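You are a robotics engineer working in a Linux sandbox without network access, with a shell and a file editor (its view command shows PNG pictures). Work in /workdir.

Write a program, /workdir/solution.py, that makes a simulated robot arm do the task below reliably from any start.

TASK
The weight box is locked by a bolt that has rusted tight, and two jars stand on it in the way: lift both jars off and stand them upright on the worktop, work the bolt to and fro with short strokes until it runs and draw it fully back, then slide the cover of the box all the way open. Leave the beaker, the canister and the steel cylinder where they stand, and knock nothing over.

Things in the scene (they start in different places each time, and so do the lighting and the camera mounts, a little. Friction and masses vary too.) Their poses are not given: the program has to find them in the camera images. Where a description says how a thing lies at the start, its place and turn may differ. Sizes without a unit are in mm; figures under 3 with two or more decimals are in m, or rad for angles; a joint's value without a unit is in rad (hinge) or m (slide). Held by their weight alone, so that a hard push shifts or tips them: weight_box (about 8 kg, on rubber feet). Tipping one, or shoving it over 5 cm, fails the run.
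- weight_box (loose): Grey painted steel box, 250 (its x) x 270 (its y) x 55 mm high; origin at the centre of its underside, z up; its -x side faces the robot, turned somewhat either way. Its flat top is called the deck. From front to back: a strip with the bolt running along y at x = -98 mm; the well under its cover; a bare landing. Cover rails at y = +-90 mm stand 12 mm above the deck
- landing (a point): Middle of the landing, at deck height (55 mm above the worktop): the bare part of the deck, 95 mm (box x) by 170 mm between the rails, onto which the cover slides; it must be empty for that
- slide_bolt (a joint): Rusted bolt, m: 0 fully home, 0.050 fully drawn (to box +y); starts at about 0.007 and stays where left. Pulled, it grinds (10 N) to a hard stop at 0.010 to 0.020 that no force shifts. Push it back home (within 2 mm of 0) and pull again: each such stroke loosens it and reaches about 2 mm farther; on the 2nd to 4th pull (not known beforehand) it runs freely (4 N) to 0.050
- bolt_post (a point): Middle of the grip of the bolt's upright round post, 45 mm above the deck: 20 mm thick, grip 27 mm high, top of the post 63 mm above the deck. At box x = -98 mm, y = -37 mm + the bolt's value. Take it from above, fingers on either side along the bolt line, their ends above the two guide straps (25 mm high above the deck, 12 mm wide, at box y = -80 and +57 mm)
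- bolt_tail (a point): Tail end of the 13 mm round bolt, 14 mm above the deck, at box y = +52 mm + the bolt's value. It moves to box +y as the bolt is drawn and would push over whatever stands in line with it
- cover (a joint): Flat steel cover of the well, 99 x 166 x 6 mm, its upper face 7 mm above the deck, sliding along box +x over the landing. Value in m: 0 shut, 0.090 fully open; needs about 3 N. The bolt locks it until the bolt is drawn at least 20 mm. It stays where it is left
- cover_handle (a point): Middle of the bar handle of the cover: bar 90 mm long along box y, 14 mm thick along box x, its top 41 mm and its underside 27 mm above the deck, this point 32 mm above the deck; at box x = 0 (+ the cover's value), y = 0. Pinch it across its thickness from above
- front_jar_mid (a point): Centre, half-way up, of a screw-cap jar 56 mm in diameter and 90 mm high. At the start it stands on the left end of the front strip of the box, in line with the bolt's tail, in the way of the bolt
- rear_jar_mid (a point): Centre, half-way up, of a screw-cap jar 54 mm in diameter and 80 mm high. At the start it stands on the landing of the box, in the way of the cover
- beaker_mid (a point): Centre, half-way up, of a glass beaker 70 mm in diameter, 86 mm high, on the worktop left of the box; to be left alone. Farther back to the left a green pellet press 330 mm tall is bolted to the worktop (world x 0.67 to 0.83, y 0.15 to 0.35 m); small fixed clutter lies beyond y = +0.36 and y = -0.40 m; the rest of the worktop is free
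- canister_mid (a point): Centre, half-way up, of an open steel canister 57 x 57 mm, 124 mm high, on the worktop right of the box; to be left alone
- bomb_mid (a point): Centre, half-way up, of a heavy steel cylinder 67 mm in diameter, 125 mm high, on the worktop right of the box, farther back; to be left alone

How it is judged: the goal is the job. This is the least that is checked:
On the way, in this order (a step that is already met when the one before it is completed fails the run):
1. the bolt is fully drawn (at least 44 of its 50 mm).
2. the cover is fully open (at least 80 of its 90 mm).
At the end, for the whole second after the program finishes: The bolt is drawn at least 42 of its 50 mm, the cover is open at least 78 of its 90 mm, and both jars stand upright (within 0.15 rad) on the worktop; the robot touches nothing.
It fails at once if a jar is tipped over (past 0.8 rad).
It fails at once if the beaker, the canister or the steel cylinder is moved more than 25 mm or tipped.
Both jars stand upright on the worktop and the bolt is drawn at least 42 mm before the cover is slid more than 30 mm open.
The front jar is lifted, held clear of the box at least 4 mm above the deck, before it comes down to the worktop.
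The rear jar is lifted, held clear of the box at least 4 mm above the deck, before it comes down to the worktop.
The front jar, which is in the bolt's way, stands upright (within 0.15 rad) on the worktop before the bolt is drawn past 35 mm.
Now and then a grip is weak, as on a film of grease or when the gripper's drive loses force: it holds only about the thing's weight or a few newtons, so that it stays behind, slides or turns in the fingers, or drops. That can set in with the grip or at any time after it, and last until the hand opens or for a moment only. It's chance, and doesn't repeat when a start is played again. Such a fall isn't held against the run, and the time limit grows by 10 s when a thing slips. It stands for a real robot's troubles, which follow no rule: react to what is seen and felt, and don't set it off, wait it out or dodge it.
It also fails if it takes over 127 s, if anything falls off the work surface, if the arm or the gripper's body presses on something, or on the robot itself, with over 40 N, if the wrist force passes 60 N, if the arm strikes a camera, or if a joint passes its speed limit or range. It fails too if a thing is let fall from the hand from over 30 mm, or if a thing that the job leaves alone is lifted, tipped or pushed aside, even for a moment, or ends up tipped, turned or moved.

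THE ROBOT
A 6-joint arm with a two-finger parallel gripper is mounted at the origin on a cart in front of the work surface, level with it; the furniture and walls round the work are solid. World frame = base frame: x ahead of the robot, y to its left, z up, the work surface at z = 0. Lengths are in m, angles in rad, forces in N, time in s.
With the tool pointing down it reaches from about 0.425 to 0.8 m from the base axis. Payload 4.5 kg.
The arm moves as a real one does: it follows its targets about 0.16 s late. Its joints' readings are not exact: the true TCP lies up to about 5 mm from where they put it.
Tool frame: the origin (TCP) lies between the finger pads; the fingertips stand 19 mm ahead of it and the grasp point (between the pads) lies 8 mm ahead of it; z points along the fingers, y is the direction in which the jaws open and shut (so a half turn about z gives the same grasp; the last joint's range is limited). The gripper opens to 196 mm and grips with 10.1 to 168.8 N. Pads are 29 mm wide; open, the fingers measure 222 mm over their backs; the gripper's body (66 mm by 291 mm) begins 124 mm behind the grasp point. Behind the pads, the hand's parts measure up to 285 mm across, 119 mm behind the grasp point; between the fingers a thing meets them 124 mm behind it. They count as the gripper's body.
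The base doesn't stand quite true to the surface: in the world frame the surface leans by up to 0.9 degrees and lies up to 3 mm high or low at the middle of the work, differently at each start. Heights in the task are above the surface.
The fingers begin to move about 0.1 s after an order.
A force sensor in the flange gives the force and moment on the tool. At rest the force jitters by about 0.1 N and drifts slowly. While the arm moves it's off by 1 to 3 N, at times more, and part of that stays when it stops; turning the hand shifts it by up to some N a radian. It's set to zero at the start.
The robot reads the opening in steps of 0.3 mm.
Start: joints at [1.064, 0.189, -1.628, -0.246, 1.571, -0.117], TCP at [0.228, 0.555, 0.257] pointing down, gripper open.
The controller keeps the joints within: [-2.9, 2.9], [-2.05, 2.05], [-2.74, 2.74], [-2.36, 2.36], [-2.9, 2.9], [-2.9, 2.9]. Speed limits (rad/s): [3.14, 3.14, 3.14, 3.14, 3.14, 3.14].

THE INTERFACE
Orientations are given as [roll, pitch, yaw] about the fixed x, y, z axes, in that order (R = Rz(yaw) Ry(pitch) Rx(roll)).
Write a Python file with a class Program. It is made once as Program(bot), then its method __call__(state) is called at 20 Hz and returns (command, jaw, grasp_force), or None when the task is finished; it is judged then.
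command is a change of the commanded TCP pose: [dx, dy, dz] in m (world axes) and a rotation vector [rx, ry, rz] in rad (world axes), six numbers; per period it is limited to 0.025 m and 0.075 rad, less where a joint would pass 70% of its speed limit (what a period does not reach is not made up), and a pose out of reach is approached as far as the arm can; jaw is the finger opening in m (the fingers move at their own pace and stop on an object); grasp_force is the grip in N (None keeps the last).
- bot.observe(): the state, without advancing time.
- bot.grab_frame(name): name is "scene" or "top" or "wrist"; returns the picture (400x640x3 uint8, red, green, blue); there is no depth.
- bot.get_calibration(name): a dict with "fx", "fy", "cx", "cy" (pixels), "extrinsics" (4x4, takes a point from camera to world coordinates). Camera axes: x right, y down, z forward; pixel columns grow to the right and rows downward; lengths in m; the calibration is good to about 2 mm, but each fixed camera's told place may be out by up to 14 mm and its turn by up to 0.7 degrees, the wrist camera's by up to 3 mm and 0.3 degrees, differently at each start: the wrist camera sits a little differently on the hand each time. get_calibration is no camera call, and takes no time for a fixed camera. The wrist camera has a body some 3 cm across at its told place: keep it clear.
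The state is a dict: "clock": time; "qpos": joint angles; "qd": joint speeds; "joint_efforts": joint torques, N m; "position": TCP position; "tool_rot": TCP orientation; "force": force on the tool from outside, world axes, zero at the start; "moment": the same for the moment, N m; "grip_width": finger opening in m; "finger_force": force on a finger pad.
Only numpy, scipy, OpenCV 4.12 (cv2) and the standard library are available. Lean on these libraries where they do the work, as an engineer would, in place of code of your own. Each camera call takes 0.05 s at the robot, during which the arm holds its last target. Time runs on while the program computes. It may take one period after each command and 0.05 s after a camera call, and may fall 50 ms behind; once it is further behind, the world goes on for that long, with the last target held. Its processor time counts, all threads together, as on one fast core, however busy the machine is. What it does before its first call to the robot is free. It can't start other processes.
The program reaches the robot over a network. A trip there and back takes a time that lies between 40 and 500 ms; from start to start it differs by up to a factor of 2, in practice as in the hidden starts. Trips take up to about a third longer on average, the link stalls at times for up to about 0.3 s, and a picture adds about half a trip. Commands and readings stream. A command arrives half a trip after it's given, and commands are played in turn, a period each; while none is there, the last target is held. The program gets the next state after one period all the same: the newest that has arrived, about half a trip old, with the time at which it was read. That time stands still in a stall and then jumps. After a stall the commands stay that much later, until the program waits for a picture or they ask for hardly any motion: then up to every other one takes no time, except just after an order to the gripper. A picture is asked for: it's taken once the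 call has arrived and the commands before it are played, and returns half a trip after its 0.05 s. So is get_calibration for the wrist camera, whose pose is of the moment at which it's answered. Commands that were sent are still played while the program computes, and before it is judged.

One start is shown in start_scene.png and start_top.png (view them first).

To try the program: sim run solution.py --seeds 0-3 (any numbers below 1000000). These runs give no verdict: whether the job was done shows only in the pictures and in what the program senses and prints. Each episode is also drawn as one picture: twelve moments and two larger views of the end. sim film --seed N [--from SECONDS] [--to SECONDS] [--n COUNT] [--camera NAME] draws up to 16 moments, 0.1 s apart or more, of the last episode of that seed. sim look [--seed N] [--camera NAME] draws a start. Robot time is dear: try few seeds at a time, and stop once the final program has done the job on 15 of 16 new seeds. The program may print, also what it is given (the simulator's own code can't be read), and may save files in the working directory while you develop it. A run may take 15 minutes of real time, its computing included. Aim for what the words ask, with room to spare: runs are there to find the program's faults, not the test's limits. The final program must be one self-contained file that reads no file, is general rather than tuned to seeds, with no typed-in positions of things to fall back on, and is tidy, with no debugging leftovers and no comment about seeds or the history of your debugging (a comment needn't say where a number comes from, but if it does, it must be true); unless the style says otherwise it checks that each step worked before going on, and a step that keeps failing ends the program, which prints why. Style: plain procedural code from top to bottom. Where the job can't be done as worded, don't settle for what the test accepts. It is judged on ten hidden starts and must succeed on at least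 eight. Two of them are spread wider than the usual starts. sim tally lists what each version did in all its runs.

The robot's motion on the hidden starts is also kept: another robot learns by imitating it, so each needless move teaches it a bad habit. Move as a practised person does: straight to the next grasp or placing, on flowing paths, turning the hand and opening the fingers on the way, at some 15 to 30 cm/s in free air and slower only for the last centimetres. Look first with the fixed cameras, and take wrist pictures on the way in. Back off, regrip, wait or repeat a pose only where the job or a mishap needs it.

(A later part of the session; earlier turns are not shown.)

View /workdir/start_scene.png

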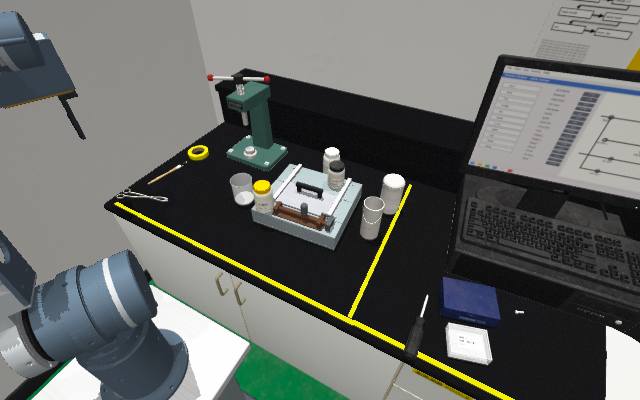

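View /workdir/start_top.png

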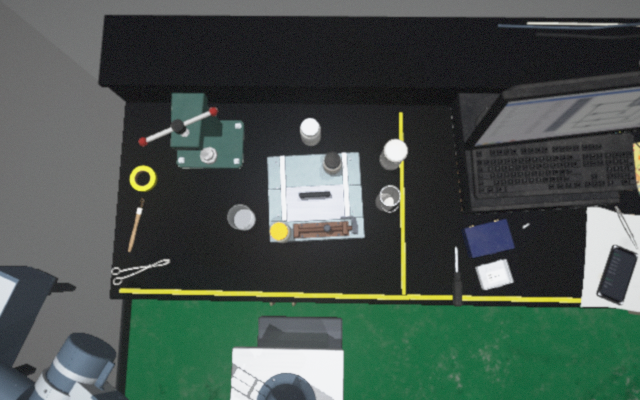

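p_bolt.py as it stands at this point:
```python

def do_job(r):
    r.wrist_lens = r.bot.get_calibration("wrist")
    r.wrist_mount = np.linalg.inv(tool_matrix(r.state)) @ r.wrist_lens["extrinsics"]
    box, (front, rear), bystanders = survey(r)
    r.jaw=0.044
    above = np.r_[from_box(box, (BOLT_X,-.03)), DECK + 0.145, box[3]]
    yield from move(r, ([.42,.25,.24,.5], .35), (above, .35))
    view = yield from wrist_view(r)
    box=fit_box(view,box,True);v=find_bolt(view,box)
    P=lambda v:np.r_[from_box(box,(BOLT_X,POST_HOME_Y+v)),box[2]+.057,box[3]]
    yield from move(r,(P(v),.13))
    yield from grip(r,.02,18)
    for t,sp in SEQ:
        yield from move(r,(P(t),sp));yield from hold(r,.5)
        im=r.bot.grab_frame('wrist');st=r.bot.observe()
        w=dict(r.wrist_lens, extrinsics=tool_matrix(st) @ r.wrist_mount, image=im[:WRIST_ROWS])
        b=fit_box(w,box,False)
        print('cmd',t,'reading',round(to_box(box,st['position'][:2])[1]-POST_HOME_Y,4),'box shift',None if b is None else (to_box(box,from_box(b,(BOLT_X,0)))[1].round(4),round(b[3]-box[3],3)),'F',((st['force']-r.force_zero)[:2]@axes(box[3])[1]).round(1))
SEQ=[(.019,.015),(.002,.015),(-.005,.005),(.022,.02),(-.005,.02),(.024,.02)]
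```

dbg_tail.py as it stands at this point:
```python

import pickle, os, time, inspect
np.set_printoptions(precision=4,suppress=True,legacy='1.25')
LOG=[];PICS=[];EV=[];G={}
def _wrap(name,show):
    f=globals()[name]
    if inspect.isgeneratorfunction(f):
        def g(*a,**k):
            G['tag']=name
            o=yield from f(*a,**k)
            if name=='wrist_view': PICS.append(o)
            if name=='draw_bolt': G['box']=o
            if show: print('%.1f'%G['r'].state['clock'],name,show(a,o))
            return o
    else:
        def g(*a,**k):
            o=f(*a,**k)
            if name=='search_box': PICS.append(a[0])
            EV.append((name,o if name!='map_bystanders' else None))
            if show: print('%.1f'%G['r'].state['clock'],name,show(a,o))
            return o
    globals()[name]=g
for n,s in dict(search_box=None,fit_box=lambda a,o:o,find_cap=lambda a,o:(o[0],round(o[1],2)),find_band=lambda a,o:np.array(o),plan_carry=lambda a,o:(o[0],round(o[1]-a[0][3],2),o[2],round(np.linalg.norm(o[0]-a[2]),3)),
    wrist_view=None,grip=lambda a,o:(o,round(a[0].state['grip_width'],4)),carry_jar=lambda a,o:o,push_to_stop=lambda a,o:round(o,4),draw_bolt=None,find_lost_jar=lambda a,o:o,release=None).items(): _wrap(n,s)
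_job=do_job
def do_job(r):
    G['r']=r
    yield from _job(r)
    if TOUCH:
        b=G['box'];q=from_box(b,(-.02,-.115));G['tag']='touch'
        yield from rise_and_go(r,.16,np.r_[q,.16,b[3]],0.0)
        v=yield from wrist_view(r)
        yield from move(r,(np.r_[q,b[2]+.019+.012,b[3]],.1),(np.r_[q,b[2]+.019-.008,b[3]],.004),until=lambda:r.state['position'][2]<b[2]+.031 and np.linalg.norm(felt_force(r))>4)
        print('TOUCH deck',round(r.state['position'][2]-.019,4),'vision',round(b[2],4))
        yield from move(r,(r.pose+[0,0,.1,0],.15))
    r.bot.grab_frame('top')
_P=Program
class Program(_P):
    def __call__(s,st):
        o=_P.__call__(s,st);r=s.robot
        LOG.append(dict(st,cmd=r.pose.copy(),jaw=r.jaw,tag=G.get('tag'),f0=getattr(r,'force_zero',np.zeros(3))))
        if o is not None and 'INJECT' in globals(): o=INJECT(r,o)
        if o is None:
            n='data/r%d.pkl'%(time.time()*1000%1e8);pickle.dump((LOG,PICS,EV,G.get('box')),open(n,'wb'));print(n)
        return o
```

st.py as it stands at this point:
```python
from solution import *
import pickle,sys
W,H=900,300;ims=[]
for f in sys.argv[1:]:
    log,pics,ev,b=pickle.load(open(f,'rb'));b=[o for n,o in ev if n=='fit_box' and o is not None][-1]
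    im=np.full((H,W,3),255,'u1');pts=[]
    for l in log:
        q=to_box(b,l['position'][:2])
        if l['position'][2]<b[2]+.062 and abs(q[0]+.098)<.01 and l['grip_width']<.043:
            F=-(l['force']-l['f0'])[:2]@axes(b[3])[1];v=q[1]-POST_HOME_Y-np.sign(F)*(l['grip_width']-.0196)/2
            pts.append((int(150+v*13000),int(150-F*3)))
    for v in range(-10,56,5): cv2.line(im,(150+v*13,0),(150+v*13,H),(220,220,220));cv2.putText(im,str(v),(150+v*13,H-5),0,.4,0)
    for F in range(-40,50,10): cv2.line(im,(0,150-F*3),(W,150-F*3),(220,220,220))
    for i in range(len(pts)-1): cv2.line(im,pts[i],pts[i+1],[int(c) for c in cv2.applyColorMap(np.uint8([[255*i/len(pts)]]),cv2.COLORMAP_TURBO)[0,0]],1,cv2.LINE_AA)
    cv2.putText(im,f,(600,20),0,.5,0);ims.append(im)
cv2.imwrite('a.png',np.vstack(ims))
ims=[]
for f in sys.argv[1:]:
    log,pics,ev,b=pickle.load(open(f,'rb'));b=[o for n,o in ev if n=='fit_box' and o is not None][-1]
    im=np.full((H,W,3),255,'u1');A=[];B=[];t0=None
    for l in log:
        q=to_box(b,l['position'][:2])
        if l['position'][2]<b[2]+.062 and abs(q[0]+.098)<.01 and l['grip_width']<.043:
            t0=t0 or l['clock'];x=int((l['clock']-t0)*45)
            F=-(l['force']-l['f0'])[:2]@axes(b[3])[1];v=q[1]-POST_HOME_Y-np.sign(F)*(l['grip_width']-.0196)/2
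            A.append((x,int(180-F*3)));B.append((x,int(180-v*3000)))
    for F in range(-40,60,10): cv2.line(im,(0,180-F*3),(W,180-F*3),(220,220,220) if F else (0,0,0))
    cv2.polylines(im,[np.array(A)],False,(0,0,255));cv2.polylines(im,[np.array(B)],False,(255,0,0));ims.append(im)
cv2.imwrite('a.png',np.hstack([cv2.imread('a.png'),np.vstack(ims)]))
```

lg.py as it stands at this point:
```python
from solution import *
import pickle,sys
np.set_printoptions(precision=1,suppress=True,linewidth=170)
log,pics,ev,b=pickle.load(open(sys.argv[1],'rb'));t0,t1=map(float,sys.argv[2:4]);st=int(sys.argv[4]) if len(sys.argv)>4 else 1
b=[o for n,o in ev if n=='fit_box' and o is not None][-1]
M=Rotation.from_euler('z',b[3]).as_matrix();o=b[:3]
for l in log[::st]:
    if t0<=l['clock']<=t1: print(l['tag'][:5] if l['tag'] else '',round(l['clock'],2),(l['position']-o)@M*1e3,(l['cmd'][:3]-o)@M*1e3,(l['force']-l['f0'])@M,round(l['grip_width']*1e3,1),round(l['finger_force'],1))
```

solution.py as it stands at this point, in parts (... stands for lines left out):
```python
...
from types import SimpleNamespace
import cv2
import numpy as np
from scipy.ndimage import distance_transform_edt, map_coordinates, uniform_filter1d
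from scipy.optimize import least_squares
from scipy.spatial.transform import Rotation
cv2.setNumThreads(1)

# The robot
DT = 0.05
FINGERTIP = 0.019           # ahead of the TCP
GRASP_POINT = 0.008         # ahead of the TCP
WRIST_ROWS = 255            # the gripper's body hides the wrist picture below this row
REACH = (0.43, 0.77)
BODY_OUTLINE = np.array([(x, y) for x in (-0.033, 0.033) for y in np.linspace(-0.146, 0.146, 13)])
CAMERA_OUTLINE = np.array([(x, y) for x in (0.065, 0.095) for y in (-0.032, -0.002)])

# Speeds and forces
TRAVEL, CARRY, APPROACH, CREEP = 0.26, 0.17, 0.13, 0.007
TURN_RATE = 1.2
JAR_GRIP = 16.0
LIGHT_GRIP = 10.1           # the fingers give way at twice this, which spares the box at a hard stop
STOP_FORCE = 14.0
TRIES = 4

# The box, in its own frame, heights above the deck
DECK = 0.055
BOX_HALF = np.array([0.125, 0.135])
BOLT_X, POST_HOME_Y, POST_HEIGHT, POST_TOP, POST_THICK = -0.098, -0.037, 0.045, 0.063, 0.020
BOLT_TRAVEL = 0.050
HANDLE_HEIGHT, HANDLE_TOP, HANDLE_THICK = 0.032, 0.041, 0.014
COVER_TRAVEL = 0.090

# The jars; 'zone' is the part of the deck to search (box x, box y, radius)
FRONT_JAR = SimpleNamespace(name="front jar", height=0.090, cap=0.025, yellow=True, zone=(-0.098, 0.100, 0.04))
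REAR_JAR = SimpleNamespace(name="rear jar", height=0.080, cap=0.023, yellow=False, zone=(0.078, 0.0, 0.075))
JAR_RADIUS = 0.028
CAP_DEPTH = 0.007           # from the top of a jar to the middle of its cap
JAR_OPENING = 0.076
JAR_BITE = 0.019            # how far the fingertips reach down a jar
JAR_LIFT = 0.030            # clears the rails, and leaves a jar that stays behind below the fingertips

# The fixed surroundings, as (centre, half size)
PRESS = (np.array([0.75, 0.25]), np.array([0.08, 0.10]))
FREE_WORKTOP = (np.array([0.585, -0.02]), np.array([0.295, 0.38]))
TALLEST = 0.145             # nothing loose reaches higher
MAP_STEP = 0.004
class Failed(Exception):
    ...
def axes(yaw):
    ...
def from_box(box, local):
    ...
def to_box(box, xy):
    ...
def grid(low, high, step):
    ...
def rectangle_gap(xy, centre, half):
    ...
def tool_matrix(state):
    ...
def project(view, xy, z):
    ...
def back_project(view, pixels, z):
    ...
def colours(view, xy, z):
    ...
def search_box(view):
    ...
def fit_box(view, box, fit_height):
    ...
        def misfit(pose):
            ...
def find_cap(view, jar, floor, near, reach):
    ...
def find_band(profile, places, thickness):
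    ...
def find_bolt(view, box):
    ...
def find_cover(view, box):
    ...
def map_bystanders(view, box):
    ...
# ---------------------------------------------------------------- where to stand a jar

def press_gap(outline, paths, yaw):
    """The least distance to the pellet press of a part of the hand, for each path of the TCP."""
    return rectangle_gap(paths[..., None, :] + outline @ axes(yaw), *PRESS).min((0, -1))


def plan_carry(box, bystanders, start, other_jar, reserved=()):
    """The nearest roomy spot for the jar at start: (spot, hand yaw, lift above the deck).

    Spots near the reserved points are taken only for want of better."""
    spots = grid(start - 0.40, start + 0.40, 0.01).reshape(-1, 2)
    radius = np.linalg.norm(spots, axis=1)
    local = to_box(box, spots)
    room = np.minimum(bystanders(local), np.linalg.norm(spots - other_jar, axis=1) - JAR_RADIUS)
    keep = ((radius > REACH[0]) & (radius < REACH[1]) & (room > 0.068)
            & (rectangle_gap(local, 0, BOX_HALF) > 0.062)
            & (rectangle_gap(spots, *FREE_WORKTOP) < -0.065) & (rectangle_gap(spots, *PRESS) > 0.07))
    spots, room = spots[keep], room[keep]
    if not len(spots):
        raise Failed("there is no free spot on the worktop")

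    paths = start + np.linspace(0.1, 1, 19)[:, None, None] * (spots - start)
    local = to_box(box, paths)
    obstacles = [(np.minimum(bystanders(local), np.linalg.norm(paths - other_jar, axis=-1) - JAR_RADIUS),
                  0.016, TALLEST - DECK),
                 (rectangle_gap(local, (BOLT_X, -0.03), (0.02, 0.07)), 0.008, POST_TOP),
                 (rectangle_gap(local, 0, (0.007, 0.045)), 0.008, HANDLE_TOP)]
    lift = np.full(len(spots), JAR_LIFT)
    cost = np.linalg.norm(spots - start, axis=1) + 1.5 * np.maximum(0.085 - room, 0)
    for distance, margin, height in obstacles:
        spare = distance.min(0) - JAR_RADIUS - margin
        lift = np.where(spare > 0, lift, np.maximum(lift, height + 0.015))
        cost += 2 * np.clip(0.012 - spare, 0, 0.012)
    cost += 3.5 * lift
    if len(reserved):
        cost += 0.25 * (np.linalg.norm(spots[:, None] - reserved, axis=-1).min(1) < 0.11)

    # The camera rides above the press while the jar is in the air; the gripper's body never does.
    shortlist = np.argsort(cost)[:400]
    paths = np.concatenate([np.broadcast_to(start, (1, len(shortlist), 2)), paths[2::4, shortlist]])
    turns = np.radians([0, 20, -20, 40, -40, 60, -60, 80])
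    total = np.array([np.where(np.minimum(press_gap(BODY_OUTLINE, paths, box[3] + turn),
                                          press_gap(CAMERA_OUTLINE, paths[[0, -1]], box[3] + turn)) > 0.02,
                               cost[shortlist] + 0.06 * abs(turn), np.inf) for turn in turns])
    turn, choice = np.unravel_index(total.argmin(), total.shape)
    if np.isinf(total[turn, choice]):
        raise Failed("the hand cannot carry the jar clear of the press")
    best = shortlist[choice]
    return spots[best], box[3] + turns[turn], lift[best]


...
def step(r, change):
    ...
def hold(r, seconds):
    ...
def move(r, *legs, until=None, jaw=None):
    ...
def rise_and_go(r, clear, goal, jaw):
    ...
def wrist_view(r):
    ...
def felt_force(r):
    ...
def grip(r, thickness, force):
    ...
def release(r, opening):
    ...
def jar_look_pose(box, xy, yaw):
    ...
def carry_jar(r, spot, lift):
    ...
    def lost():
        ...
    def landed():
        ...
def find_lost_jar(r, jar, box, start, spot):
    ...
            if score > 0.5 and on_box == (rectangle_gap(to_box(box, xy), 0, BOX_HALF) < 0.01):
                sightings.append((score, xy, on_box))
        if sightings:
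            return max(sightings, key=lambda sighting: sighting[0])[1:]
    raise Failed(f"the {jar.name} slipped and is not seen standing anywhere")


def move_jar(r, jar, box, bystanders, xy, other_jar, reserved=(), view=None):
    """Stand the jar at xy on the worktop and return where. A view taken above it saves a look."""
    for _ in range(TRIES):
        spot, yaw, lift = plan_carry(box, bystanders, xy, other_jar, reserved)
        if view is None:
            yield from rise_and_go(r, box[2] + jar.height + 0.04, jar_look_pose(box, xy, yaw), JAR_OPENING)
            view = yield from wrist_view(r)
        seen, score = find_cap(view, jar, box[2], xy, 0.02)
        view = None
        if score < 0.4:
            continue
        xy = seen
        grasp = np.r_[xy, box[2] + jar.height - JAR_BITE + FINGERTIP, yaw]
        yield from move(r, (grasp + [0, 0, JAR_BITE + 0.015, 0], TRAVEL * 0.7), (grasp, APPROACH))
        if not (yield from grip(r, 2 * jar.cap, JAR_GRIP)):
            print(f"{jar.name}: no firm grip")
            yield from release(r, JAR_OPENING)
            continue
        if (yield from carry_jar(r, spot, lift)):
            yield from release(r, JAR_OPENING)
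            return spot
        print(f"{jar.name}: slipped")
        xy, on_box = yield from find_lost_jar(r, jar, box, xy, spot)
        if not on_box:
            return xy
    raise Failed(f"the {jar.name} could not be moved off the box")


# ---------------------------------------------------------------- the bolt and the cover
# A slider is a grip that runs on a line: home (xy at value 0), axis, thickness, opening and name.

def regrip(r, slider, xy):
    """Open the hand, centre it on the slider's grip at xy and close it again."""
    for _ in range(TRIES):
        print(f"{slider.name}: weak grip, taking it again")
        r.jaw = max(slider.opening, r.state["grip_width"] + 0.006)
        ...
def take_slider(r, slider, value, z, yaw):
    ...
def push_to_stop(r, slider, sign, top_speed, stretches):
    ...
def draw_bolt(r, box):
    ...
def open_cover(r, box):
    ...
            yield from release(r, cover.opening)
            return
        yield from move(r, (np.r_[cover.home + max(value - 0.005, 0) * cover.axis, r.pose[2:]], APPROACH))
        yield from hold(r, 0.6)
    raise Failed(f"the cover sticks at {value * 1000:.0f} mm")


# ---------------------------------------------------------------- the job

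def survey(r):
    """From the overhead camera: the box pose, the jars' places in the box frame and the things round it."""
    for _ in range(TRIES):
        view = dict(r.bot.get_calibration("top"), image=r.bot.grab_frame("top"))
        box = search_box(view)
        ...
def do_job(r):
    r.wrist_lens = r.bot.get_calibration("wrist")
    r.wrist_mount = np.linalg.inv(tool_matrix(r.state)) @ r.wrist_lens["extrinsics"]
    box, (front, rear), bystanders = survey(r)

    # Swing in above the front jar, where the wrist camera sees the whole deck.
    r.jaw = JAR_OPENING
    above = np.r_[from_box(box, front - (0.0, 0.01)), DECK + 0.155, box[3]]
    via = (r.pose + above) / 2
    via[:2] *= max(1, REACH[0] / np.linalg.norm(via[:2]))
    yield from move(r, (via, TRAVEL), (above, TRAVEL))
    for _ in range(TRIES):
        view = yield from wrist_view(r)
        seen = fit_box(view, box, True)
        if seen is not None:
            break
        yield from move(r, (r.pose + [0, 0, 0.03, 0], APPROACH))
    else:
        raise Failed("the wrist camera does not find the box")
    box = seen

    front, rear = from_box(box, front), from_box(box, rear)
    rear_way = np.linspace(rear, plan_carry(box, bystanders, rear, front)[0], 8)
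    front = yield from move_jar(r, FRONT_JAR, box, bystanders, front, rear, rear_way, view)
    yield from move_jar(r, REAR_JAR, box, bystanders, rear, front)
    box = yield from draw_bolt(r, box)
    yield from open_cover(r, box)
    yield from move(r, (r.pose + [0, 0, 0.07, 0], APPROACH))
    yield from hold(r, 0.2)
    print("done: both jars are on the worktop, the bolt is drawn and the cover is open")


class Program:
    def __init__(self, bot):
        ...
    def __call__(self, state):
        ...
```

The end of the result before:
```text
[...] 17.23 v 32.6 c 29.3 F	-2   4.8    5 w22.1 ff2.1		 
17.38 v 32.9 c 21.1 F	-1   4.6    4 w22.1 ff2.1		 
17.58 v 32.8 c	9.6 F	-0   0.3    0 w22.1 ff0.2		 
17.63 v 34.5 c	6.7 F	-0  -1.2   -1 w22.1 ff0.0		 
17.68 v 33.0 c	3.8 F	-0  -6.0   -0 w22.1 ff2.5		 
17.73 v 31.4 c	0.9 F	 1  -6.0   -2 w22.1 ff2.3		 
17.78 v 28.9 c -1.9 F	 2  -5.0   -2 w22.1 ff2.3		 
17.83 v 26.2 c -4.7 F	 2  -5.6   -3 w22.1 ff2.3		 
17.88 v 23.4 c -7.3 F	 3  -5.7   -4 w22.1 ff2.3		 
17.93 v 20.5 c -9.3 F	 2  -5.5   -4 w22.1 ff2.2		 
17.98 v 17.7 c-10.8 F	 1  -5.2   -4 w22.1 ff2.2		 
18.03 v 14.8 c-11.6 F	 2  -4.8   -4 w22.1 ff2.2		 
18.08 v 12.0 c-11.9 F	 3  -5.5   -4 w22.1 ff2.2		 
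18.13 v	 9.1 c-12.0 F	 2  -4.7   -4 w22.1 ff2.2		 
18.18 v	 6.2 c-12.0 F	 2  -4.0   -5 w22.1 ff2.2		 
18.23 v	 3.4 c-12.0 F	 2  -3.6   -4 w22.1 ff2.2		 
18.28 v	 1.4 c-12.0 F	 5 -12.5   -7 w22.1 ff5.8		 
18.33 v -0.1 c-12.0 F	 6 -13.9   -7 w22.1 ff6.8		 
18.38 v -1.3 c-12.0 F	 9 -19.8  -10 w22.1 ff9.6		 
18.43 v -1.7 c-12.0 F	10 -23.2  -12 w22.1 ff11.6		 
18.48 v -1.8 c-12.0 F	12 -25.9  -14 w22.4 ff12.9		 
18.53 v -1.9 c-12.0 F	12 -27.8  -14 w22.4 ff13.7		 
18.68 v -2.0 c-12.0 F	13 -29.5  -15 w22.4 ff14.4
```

```bash
cd /workdir; cat > fitk.py <<'E'
from solution import *
import pickle,glob
np.set_printoptions(precision=4,suppress=True,linewidth=170)
L=[]
for f in sorted(glob.glob('data/r*.pkl')): L.append(pickle.load(open(f,'rb'))[0])
L+=[pickle.load(open('data/q13.pkl','rb'))[0]]
A=[l for g in L for l in g[::5]]
q=np.array([l['qpos'] for l in A]);p=np.array([l['position'] for l in A])
rad=p[:,0]*np.cos(q[:,0])+p[:,1]*np.sin(q[:,0]);tan=-p[:,0]*np.sin(q[:,0])+p[:,1]*np.cos(q[:,0])
print('tan',tan.mean(),tan.std())
a2=q[:,1];a3=q[:,1]-q[:,2]
X=np.stack([np.sin(a2),np.cos(a2),np.sin(a3),np.cos(a3),a2*0+1],1)
for y in (rad,p[:,2]): c=np.linalg.lstsq(X,y,rcond=None)[0];print(c,(X@c-y).std())
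# static loaded samples
rows=[]
for gi,g in enumerate(L):
    for i in range(14,len(g)):
        if np.abs(g[i]['cmd']-g[i-6]['cmd']).max()<4e-3 and np.abs(g[i]['position']-g[i-2]['position']).max()<.7e-4 and np.abs(g[i-5]['cmd']-g[i-14]['cmd']).max()<2e-4 and g[i]['position'][2]<.14 and 'f0' in g[i]:
            l=g[i];a=np.arctan2(l['position'][1],l['position'][0]);M=Rotation.from_euler('z',a).as_matrix()
            rows.append(np.r_[gi,np.hypot(*l['position'][:2]),(l['position']-g[i-8]['cmd'][:3])@M*1e3,(l['force']-l['f0'])@M,l['moment']@M,l['qpos'][1:4]])
rows=np.array(rows);np.set_printoptions(precision=2);print(rows[::4])
E
python3 fitk.py
```

```text
tan 0.0701971217594725 0.0022893414483327592
[ 0.3736 -0.0049  0.3075  0.002   0.2328] 0.0005915259273751459
[-0.0003  0.3702 -0.0025  0.3121 -0.0277] 0.00044488398612595
[[  0.     0.65   0.33   0.36   0.9    0.06   0.17   0.99   0.09   0.04  -0.01   0.45  -1.72  -0.6 ]
 [  1.     0.61   0.32   0.33   0.83   0.86  -0.09   0.67  -0.18  -0.24  -0.09   0.35  -1.86  -0.64]
 [  2.     0.42   0.38   0.47   0.86  -2.08  -0.21   3.55  -0.06   0.38  -0.08  -0.06  -2.47  -0.84]
 [  2.     0.42   0.38   0.46   0.82  -2.82   0.04   5.86  -0.05   0.59  -0.09  -0.06  -2.47  -0.84]
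 [  2.     0.42  -0.33  -3.14   0.76  -9.8   -8.88  14.27  -2.35   2.32  -0.17  -0.05  -2.46  -0.84]
 [  2.     0.42   1.05   3.3    0.6   -7.76  12.76  15.17   3.31   1.92  -0.02  -0.06  -2.47  -0.84]
 [  2.     0.42   1.06   3.3    0.61  -7.94  12.95  15.16   3.3    1.92  -0.01  -0.06  -2.47  -0.84]
 [  2.     0.42   2.02   9.02   0.49   5.57  31.66   3.71   8.39  -1.66   0.14  -0.06  -2.47  -0.84]
 [  2.     0.42  -0.75  -5.23   0.48  -7.39 -24.48   7.81  -6.59   1.71  -0.27  -0.05  -2.46  -0.84]
 [  2.     0.42  -0.76  -5.22   0.47  -7.41 -24.25   7.64  -6.59   1.71  -0.26  -0.05  -2.46  -0.84]
 [  2.     0.42   2.02   9.39   0.29  14.01  26.03  -5.98   6.77  -3.99  -0.04  -0.06  -2.47  -0.84]
 [  6.     0.49  -0.62   9.5   -0.03 -22.46  34.29  20.53   9.73   6.06   0.46   0.14  -2.27  -0.84]
 [  6.     0.49  -0.6    9.49  -0.01 -22.35  34.56  20.45   9.73   6.07   0.46   0.14  -2.27  -0.84]
 [  6.     0.49  -0.6    9.49  -0.   -22.32  34.34  20.4    9.73   6.06   0.45   0.14  -2.27  -0.84]
 [  6.     0.49  -0.6    9.49   0.   -22.15  34.45  20.66   9.73   6.06   0.46   0.14  -2.27  -0.84]
 [  6.     0.49  -0.61   9.5   -0.01 -22.48  34.23  20.64   9.74   6.06   0.46   0.14  -2.27  -0.84]
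 [  6.     0.49  -0.6    9.5   -0.01 -22.27  34.45  20.71   9.73   6.07   0.45   0.14  -2.27  -0.84]
 [  6.     0.48   0.14   0.27   0.77  -2.23  -5.3    2.33  -1.25   0.58  -0.08   0.12  -2.29  -0.84]
 [  6.     0.48   0.15   0.27   0.77  -2.12  -5.44   2.73  -1.24   0.58  -0.08   0.12  -2.29  -0.84]
 [  6.     0.49  -0.26   4.32   0.3   -8.86  19.18   5.48   5.35   2.43   0.18   0.14  -2.28  -0.84]
 [  6.     0.49  -0.27   4.31   0.28  -8.97  19.27   5.1    5.35   2.43   0.19   0.14  -2.28  -0.84]
 [  6.     0.49  -0.28   4.31   0.27  -8.94  19.35   5.3    5.36   2.43   0.18   0.14  -2.28  -0.84]
 [  6.     0.48   0.24   0.25   0.86  -1.68  -4.94   3.24  -1.21   0.33  -0.07   0.12  -2.29  -0.84]
 [  6.     0.49  -0.33   8.32   0.02 -11.71  30.97  11.72   8.6    3.14   0.28   0.14  -2.27  -0.84]
 [  6.     0.49  -0.34   8.31   0.01 -11.77  31.06  11.7    8.59   3.14   0.27   0.14  -2.27  -0.84]
 [  6.     0.49  -0.35   8.31  -0.01 -11.69  31.08  11.66   8.6    3.14   0.27   0.14  -2.27  -0.84]
 [  7.     0.41   1.34   8.29   0.23  12.39  29.   -10.55   7.47  -3.44   0.01  -0.07  -2.48  -0.84]
 [  7.     0.41   1.34   8.28   0.23  12.2   28.85 -10.81   7.47  -3.44   0.01  -0.07  -2.48  -0.84]
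 [  7.     0.41   1.35   8.28   0.23  12.43  28.83 -10.57   7.46  -3.44   0.    -0.07  -2.48  -0.84]
 [  7.     0.41   1.35   8.28   0.24  12.51  28.65 -10.61   7.47  -3.44   0.01  -0.07  -2.48  -0.84]
 [  7.     0.41   1.34   8.29   0.23  12.23  28.89 -10.44   7.47  -3.44   0.    -0.07  -2.48  -0.84]
 [  7.     0.42  -2.24 -10.32   0.3  -24.11 -33.86  17.01  -9.59   6.34  -0.68  -0.05  -2.46  -0.84]
 [  7.     0.42  -2.23 -10.31   0.3  -24.15 -33.81  16.94  -9.6    6.35  -0.68  -0.05  -2.46  -0.84]
 [  7.     0.42  -2.22 -10.31   0.3  -24.37 -33.84  17.09  -9.59   6.35  -0.68  -0.05  -2.46  -0.84]
 [  7.     0.41   1.03   4.82   0.46  11.43  18.49 -10.54   4.61  -3.3   -0.07  -0.07  -2.48  -0.84]
 [  7.     0.41   1.03   4.82   0.46  11.78  18.4  -10.61   4.61  -3.32  -0.07  -0.07  -2.48  -0.84]
 [  7.     0.41   1.01   4.82   0.45  11.42  18.35 -10.54   4.61  -3.32  -0.08  -0.07  -2.48  -0.84]
 [  7.     0.41   1.57   8.48   0.17  17.66  27.15 -15.05   6.88  -4.94  -0.11  -0.07  -2.48  -0.84]
 [  7.     0.41   1.58   8.49   0.17  17.78  26.97 -15.33   6.88  -4.95  -0.11  -0.07  -2.48  -0.84]
 [  7.     0.41   1.56   8.47   0.15  17.78  27.32 -14.91   6.89  -4.94  -0.1   -0.07  -2.48  -0.84]]
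```

```bash
cd /workdir; python3 - <<'E'
s=open('p_bolt.py').read()
s=s[:s.index("    yield from grip(r,.02,18)")]+'''    yield from grip(r,.02,30)
    base=P(-.0075);yield from move(r,(base,.03));yield from hold(r,.7)
    h=axes(r.state['qpos'][0]);m=np.r_[.73*h[0],.68,0];n=np.r_[-.68*h[0],.73,0];t=np.r_[h[1],0,0]
    out=[]
    for d in [(0,0,0),(-4,0,0),(-4,-.6,0),(-4,0,-2),(0,0,-2),(0,-.6,0),(2,0,0),(0,.5,0),(0,0,1.5),(0,0,0)]:
        yield from move(r,(base+(d[0]*m+d[1]*n+d[2]*t)/1000,.05));yield from hold(r,.65)
        F=np.r_[felt_force(r),0];e=np.r_[r.state['position']-base[:3],0]*1e3
        print(d,np.round([F@m,F@n,F@t],1),np.round([e@m,e@n,e@t],2),round(r.state['grip_width'],4))
    print('diff',r.state['qpos'][0]-box[3],np.linalg.norm(base[:2]))
'''
open('p_bolt3.py','w').write(s)
E
(cat solution.py p_bolt3.py; echo TOUCH=0; cat dbg_tail.py) > dbg.py; sim run dbg.py --seeds 1,2 | grep -v 'fit_box\|find_'
```

```text
seed 1: stopped at 7.11 s: the force at the wrist passed 60 N (7.11 s, 0.06 s of it while the program computed)
  peaks (forces smoothed over 0.04 s; joint_speed as a share of its limit): {'wrist_N': 61.23, 'joint_speed': 0.25}
  printed:
    5.9 grip (True, 0.0193)
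seed 2: stopped at 9.27 s: the force at the wrist passed 60 N (9.27 s, 0.12 s of it while the program computed)
  peaks (forces smoothed over 0.04 s; joint_speed as a share of its limit): {'wrist_N': 60.15, 'joint_speed': 0.23}
  printed:
    5.0 grip (True, 0.0193)
    (0, 0, 0) [-1.5 42.7 21.9] [-0.73  1.39  6.91] 0.0193
    (-4, 0, 0) [ 8.5 52.5 21.2] [-0.93  1.23  6.9 ] 0.0193
seed 1 drawn, picture: /workdir/pics/film_24_1.png
seed 2 drawn, picture: /workdir/pics/film_24_2.png
2 run
```

```bash
cd /workdir; python3 - <<'E'
s=open('solution.py').read()
def rep(a,b):
    global s
    assert s.count(a)==1,a
    s=s.replace(a,b)
rep('''def plan_carry(box, bystanders, start, other_jar, reserved=()):
    """The nearest roomy spot for the jar at start: (spot, hand yaw, lift above the deck).

    Spots near the reserved points are taken only for want of better."""
''','''def plan_carry(box, bystanders, start, other_jar):
    """The nearest roomy spot for the jar at start: (spot, hand yaw, lift above the deck)."""
''')
rep('''    if len(reserved):
        cost += 0.25 * (np.linalg.norm(spots[:, None] - reserved, axis=-1).min(1) < 0.11)
''','')
rep("xy, other_jar, reserved=(), view=None):","xy, other_jar, view=None):")
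rep("plan_carry(box, bystanders, xy, other_jar, reserved)","plan_carry(box, bystanders, xy, other_jar)")
rep('''    rear_way = np.linspace(rear, plan_carry(box, bystanders, rear, front)[0], 8)
''','')
rep("rear, rear_way, view)","rear, view)")
rep("60, -60, 80]","60, -60, 80, -80]")
rep("JAR_BITE = 0.019 ","JAR_BITE = 0.014 ")
rep('''TRAVEL, CARRY, APPROACH, CREEP = 0.26, 0.17, 0.13, 0.007''','''TRAVEL, CARRY, APPROACH, CREEP = 0.26, 0.17, 0.13, 0.008''')
rep('''STOP_FORCE = 14.0
''','''STOP_FORCE = 17.0           # more than the bolt takes while it grinds
SHOVE_FORCE = 36.0          # breaks the bolt through a catch
BEAR_DOWN = 20.0            # keeps the box from sliding during a shove
''')
rep('''REACH = (0.43, 0.77)
''','''REACH = (0.43, 0.77)
# How the downward-pointing hand gives under load: directions (along the arm's heading, left of it, up) and m/N
GIVE_AXES = np.array([[0.79, 0.0, 0.61], [0.0, 1.0, 0.0], [-0.61, 0.0, 0.79]])
GIVE = np.array([0.40e-3, 0.32e-3, 0.04e-3])
''')
a=s.index("# A slider is a grip");b=s.index("# ---------------------------------------------------------------- the job")
s=s[:a]+'''# A slider is a grip that runs on a line. It has a name, a home (the hand's pose at value 0),
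# an axis (a change of pose per metre), a thickness and the jaw opening with which it is approached.

def slider_value(r, slider, sign):
    """The slider's value while it is pushed in the direction sign, allowing for fingers that have given way."""
    yielded = max(r.state["grip_width"] - slider.thickness, 0)
    return (r.state["position"] - slider.home[:3]) @ slider.axis[:3] - sign * yielded / 2


def resistance(r, slider, sign):
    return -sign * felt_force(r) @ slider.axis[:3]


def let_go(r, slider, value):
    """Open the fingers while the hand, relieved, centres on the slider."""
    r.jaw = max(slider.opening, r.state["grip_width"])
    yield from move(r, (slider.home + value * slider.axis, APPROACH))


def grip_slider(r, slider, value):
    for _ in range(TRIES):
        if (yield from grip(r, slider.thickness, LIGHT_GRIP)):
            r.sag = r.state["position"] - r.pose[:3]
            return
        print(f"{slider.name}: no firm grip")
        yield from let_go(r, slider, value)
        yield from hold(r, 0.3)
    raise Failed(f"the {slider.name} cannot be gripped")


def take_slider(r, slider, value):
    grasp = slider.home + value * slider.axis
    yield from move(r, (grasp + [0, 0, 0.035, 0], TRAVEL * 0.7), (grasp, APPROACH))
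    yield from grip_slider(r, slider, value)


def push_to_stop(r, slider, sign, top_speed, stretches):
    """Drive the slider in the direction sign until it meets a stop, and return its value there.

    The hand creeps through each (from, to) stretch of values in which a stop is expected."""
    stretches = sign * np.array(stretches)
    start = sign * slider_value(r, slider, sign)
    speed, slips, force = 0.0, 0, 0.0
    r.grip_force = LIGHT_GRIP
    while True:
        reached = sign * slider_value(r, slider, sign)
        ordered = sign * (r.pose - slider.home) @ slider.axis
        earlier, force = force, resistance(r, slider, sign)
        if min(earlier, force) > STOP_FORCE:
            return sign * reached
        misfit = abs(r.state["grip_width"] - slider.thickness)
        if misfit > 0.006 and r.state["finger_force"] < LIGHT_GRIP / 2:
            print(f"{slider.name}: slipped")
            slips += 1
            if slips > TRIES:
                raise Failed(f"the {slider.name} keeps slipping")
            yield from hold(r, 0.7)
            value = slider_value(r, slider, sign)
            yield from let_go(r, slider, value)
            yield from hold(r, 0.4)
            yield from grip_slider(r, slider, value)
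            speed = 0.0
            continue
        if reached > max(stretches[0, 1], start):
            if len(stretches) == 1 or min(earlier, force) > 0.7 * STOP_FORCE:
                return sign * reached
            stretches = stretches[1:]
        if ordered > stretches[-1, 1] + 0.025:
            raise Failed(f"the arm does not follow with the {slider.name}")
        braking = np.sqrt(CREEP ** 2 + 2 * 0.25 * max(stretches[0, 0] - ordered - speed * DT, 0))
        speed = min(speed + 0.4 * DT, braking, top_speed)
        on_line = slider.home + sign * ordered * slider.axis
        yield from step(r, sign * speed * DT * slider.axis + np.clip(on_line - r.pose, -0.002, 0.002))


def shove(r, slider, sign, force):
    """Lean on a slider that has stopped, bearing down on the box meanwhile. Returns (its value, whether it runs).

    The arm is a spring, so the force is set by how far the target lies beyond the hand."""
    give_axes = GIVE_AXES @ Rotation.from_euler("z", r.state["qpos"][0]).as_matrix().T
    load = sign * force * slider.axis[:3] - [0, 0, BEAR_DOWN]
    yielded = max(r.state["grip_width"] - slider.thickness, 0)
    unloaded = r.state["position"] - r.sag - sign * yielded / 2 * slider.axis[:3]
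    target = unloaded + (GIVE * (give_axes @ load)) @ give_axes
    r.grip_force = force / 2 + 0.5
    yield from move(r, (np.r_[target, r.pose[3]], 0.06))
    for _ in range(round(0.65 / DT)):
        yield from hold(r, DT)
    return slider_value(r, slider, sign), resistance(r, slider, sign) < 0.5 * STOP_FORCE


def draw_bolt(r, box):
    """Work the bolt to and fro until it runs, and leave it fully drawn. Returns the box pose as seen."""
    opening = 0.044
    for attempt in range(TRIES):
        above = np.r_[from_box(box, (BOLT_X, POST_HOME_Y + 0.007)), box[2] + 0.135 + 0.02 * attempt, box[3]]
        yield from rise_and_go(r, box[2] + 0.10, above, opening)
        view = yield from wrist_view(r)
        seen = fit_box(view, box, True)
        value = None if seen is None else find_bolt(view, seen)
        if value is not None:
            break
    else:
        raise Failed("the bolt's post is not seen")
    box = seen
    bolt = SimpleNamespace(name="bolt", thickness=POST_THICK, opening=opening, axis=np.r_[axes(box[3])[1], 0, 0],
                           home=np.r_[from_box(box, (BOLT_X, POST_HOME_Y)), box[2] + POST_HEIGHT + GRASP_POINT + 0.006, box[3]])
    yield from take_slider(r, bolt, value)

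    jam, end = (0.012, 0.026), (BOLT_TRAVEL, BOLT_TRAVEL + 0.015)
    for pull in range(8):
        force = SHOVE_FORCE + (4 if pull > 3 else 0)
        value = yield from push_to_stop(r, bolt, +1, 0.06, [jam, end])
        if value < BOLT_TRAVEL - 0.008:
            value, runs = yield from shove(r, bolt, +1, force)
            if runs:
                value = yield from push_to_stop(r, bolt, +1, 0.06, [end])
        if value >= BOLT_TRAVEL - 0.008:
            yield from let_go(r, bolt, value)
            return box
        jam = (value + 0.001, value + 0.005)
        value = yield from push_to_stop(r, bolt, -1, 0.06, [(-0.004, -0.012)])
        if value > 0.0015:
            yield from shove(r, bolt, -1, force)
    raise Failed("the bolt does not come free")


def open_cover(r, box):
    opening = 0.040
    for attempt in range(TRIES):
        above = np.r_[box[:2], box[2] + 0.11 + 0.02 * attempt, box[3] + np.pi / 2]
        yield from rise_and_go(r, box[2] + POST_TOP + FINGERTIP + 0.02, above, opening)
        view = yield from wrist_view(r)
        seen = fit_box(view, box, False)
        box = box if seen is None else seen
        x = find_cover(view, box)
        if x is not None:
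            break
    else:
        raise Failed("the cover's handle is not seen")
    cover = SimpleNamespace(name="cover", thickness=HANDLE_THICK, opening=opening, axis=np.r_[axes(box[3])[0], 0, 0],
                            home=np.r_[from_box(box, (x, 0)), box[2] + HANDLE_HEIGHT + GRASP_POINT + 0.003, box[3] + np.pi / 2])
    yield from take_slider(r, cover, 0.001)
    for _ in range(2):
        value = yield from push_to_stop(r, cover, +1, 0.12, [(COVER_TRAVEL, COVER_TRAVEL + 0.010)])
        if value > COVER_TRAVEL - 0.005:
            yield from let_go(r, cover, value)
            return
        yield from move(r, (cover.home + max(value - 0.005, 0) * cover.axis, APPROACH))
        yield from hold(r, 0.6)
    raise Failed(f"the cover sticks at {value * 1000:.0f} mm")


'''+s[b:]
open('solution.py','w').write(s)
d=open('dbg_tail.py').read()
d=d.replace("draw_bolt=None","shove=lambda a,o:(round(o[0],4),o[1],(felt_force(a[0])@Rotation.from_euler('z',a[0].pose[3]).as_matrix()).round(0)),draw_bolt=None")
d=d.replace("def _wrap","def _wrap",1).replace("b=G['box'];q=","b=G['box'];q=")
open('dbg_tail.py','w').write(d)
E
sed -i "s/l\['position'\]\[2\]<b\[2\]+.062/l['position'][2]<b[2]+.064 and l['tag'] in ('push_to_stop','shove','grip')/g; s/b=\[o for n,o in ev if n=='fit_box' and o is not None\]\[-1\]/b=b if b is not None else [o for n,o in ev if n=='fit_box' and o is not None][-1]/" st.py lg.py lg2.py
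(cat solution.py; echo TOUCH=1; cat dbg_tail.py) > dbg.py; sim run dbg.py --seeds 0-2 | tee o.txt; python3 st.py $(grep -o 'data/r.*pkl' o.txt)
```

View /workdir/a.png

```text
seed 0: stopped at 48.41 s: the force at the wrist passed 60 N (48.41 s, 0.07 s of it while the program computed)
  peaks (forces smoothed over 0.04 s; joint_speed as a share of its limit): {'wrist_N': 67.63, 'joint_speed': 0.38}
  printed:
    0.0 fit_box [ 0.5217 -0.0994  0.0551 -0.4055]
    0.0 find_cap (array([0.4761, 0.0352]), 0.95)
    0.0 find_cap (array([ 0.6144, -0.0861]), 0.83)
    4.0 fit_box [ 0.5083 -0.0979  0.0499 -0.4   ]
    4.0 plan_carry (array([0.4319, 0.1363]), 0.0, 0.03, 0.104)
    4.0 find_cap (array([0.4599, 0.0353]), 0.93)
    5.4 grip (True, 0.0491)
    8.4 carry_jar True
    8.6 plan_carry (array([ 0.6909, -0.1542]), 0.0, 0.03, 0.114)
    11.1 find_cap (array([ 0.6009, -0.0842]), 0.92)
    12.5 grip (True, 0.0467)
    15.8 carry_jar True
    18.6 fit_box [ 0.5076 -0.0957  0.0506 -0.4   ]
    18.6 find_band [-0.031   0.3581]
    20.0 grip (True, 0.0196)
    21.8 push_to_stop 0.0155
    22.9 shove (0.0165, False, array([-12., -36.,  31.]))
    23.9 push_to_stop 0.004
    25.0 shove (-0.0029, False, array([-2., 16., 24.]))
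    26.5 push_to_stop 0.0159
    27.6 shove (0.0172, False, array([ -2., -35.,  20.]))
    29.3 push_to_stop -0.0026
    31.2 push_to_stop 0.0182
    32.3 shove (0.0196, False, array([ -1., -35.,  19.]))
    33.9 push_to_stop -0.0014
    37.0 push_to_stop 0.0482
    40.1 fit_box [ 0.5096 -0.1007  0.0506 -0.3951]
    40.1 find_band [0.0025 1.2302]
    41.5 grip (True, 0.014)
    43.2 push_to_stop 0.0893
    done: both jars are on the worktop, the bolt is drawn and the cover is open
seed 1: stopped at 54.49 s: the force at the wrist passed 60 N (54.49 s, 0.07 s of it while the program computed)
  peaks (forces smoothed over 0.04 s; joint_speed as a share of its limit): {'wrist_N': 64.49, 'joint_speed': 0.35}
  printed:
    0.0 fit_box [ 0.532  -0.114   0.055   0.1954]
    0.0 find_cap (array([ 0.4154, -0.033 ]), 0.96)
    0.0 find_cap (array([ 0.6205, -0.1509]), 0.84)
    4.4 fit_box [ 0.5358 -0.1292  0.0462  0.1955]
    4.4 plan_carry (array([0.5293, 0.0718]), 0.0, 0.03, 0.163)
    4.4 find_cap (array([ 0.4173, -0.0482]), 0.95)
    5.9 grip (True, 0.0504)
    9.6 carry_jar True
    9.8 plan_carry (array([ 0.7344, -0.1661]), 0.0, 0.03, 0.11)
    12.4 find_cap (array([ 0.6254, -0.1651]), 0.77)
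    13.9 grip (True, 0.047)
    17.1 carry_jar True
    19.9 fit_box [ 0.5345 -0.127   0.0478  0.194 ]
    19.9 find_band [-0.0305  0.3293]
    21.4 grip (True, 0.0196)
    22.5 push_to_stop 0.0116
    23.7 shove (0.0178, False, array([-11., -12.,  34.]))
    24.8 push_to_stop 0.0044
    25.9 shove (0.001, False, array([13., 14.,  2.]))
    26.9 push_to_stop 0.0148
    28.1 shove (0.0182, False, array([-13., -19.,  33.]))
    29.2 push_to_stop 0.0044
    30.3 shove (-0.0016, True, array([ 23.,  -5., -17.]))
    31.6 push_to_stop 0.0184
    32.8 shove (0.0216, False, array([-11., -22.,  27.]))
    33.9 push_to_stop 0.0056
    35.0 shove (0.0015, True, array([ 27.,   1., -18.]))
    36.0 push_to_stop 0.0165
    37.2 shove (0.021, False, array([-15., -15.,  32.]))
    38.3 push_to_stop 0.0052
    39.4 shove (-0.0004, True, array([ 23.,  -3., -18.]))
    42.2 push_to_stop 0.0485
    45.4 fit_box [ 0.5371 -0.1285  0.0479  0.1835]
    45.4 find_band [0.002  0.8806]
    46.9 grip (True, 0.014)
    49.1 push_to_stop 0.0922
    done: both jars are on the worktop, the bolt is drawn and the cover is open
seed 2: stopped at 43.24 s: the force at the wrist passed 60 N (43.24 s, 0.07 s of it while the program computed)
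  peaks (forces smoothed over 0.04 s; joint_speed as a share of its limit): {'wrist_N': 66.6, 'joint_speed': 0.37}
  printed:
    0.0 fit_box [ 0.5971 -0.0312  0.055   0.0273]
    0.0 find_cap (array([0.4974, 0.0711]), 0.95)
    0.0 find_cap (array([ 0.6691, -0.0131]), 0.83)
    3.6 fit_box [ 0.5768 -0.0356  0.0462  0.0229]
    3.6 plan_carry (array([0.4076, 0.1471]), 0.0, 0.03, 0.106)
    3.6 find_cap (array([0.4776, 0.0651]), 0.96)
    4.9 grip (True, 0.0504)
    7.8 carry_jar True
    8.1 plan_carry (array([ 0.4589, -0.2478]), 0.0, 0.056, 0.298)
    10.4 find_cap (array([ 0.6509, -0.0168]), 0.88)
    11.8 grip (True, 0.0485)
    16.6 carry_jar True
    18.8 fit_box [ 0.5776 -0.0331  0.047   0.0212]
    18.8 find_band [-0.0315  0.3593]
    20.2 grip (True, 0.0196)
    22.2 push_to_stop 0.0179
    23.3 shove (0.0198, False, array([ -3., -31.,  23.]))
    24.9 push_to_stop -0.0017
    26.3 push_to_stop 0.0193
    27.5 shove (0.0212, False, array([ -1., -32.,  20.]))
    28.5 push_to_stop 0.0047
    29.6 shove (-0.0008, False, array([14., 15.,  6.]))
    32.4 push_to_stop 0.0487
    35.3 fit_box [ 0.5812 -0.036   0.047   0.0251]
    35.3 find_band [0.0005 1.327 ]
    36.6 grip (True, 0.014)
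    38.2 push_to_stop 0.0898
    done: both jars are on the worktop, the bolt is drawn and the cover is open
seed 0 drawn, picture: /workdir/pics/film_27_0.png
seed 1 drawn, picture: /workdir/pics/film_27_1.png
seed 2 drawn, picture: /workdir/pics/film_27_2.png
3 run
Traceback (most recent call last):
  File "/workdir/st.py", line 16, in <module>
    cv2.imwrite('a.png',np.vstack(ims))
                        ~~~~~~~~~^^^^^
ValueError: need at least one array to concatenate
```

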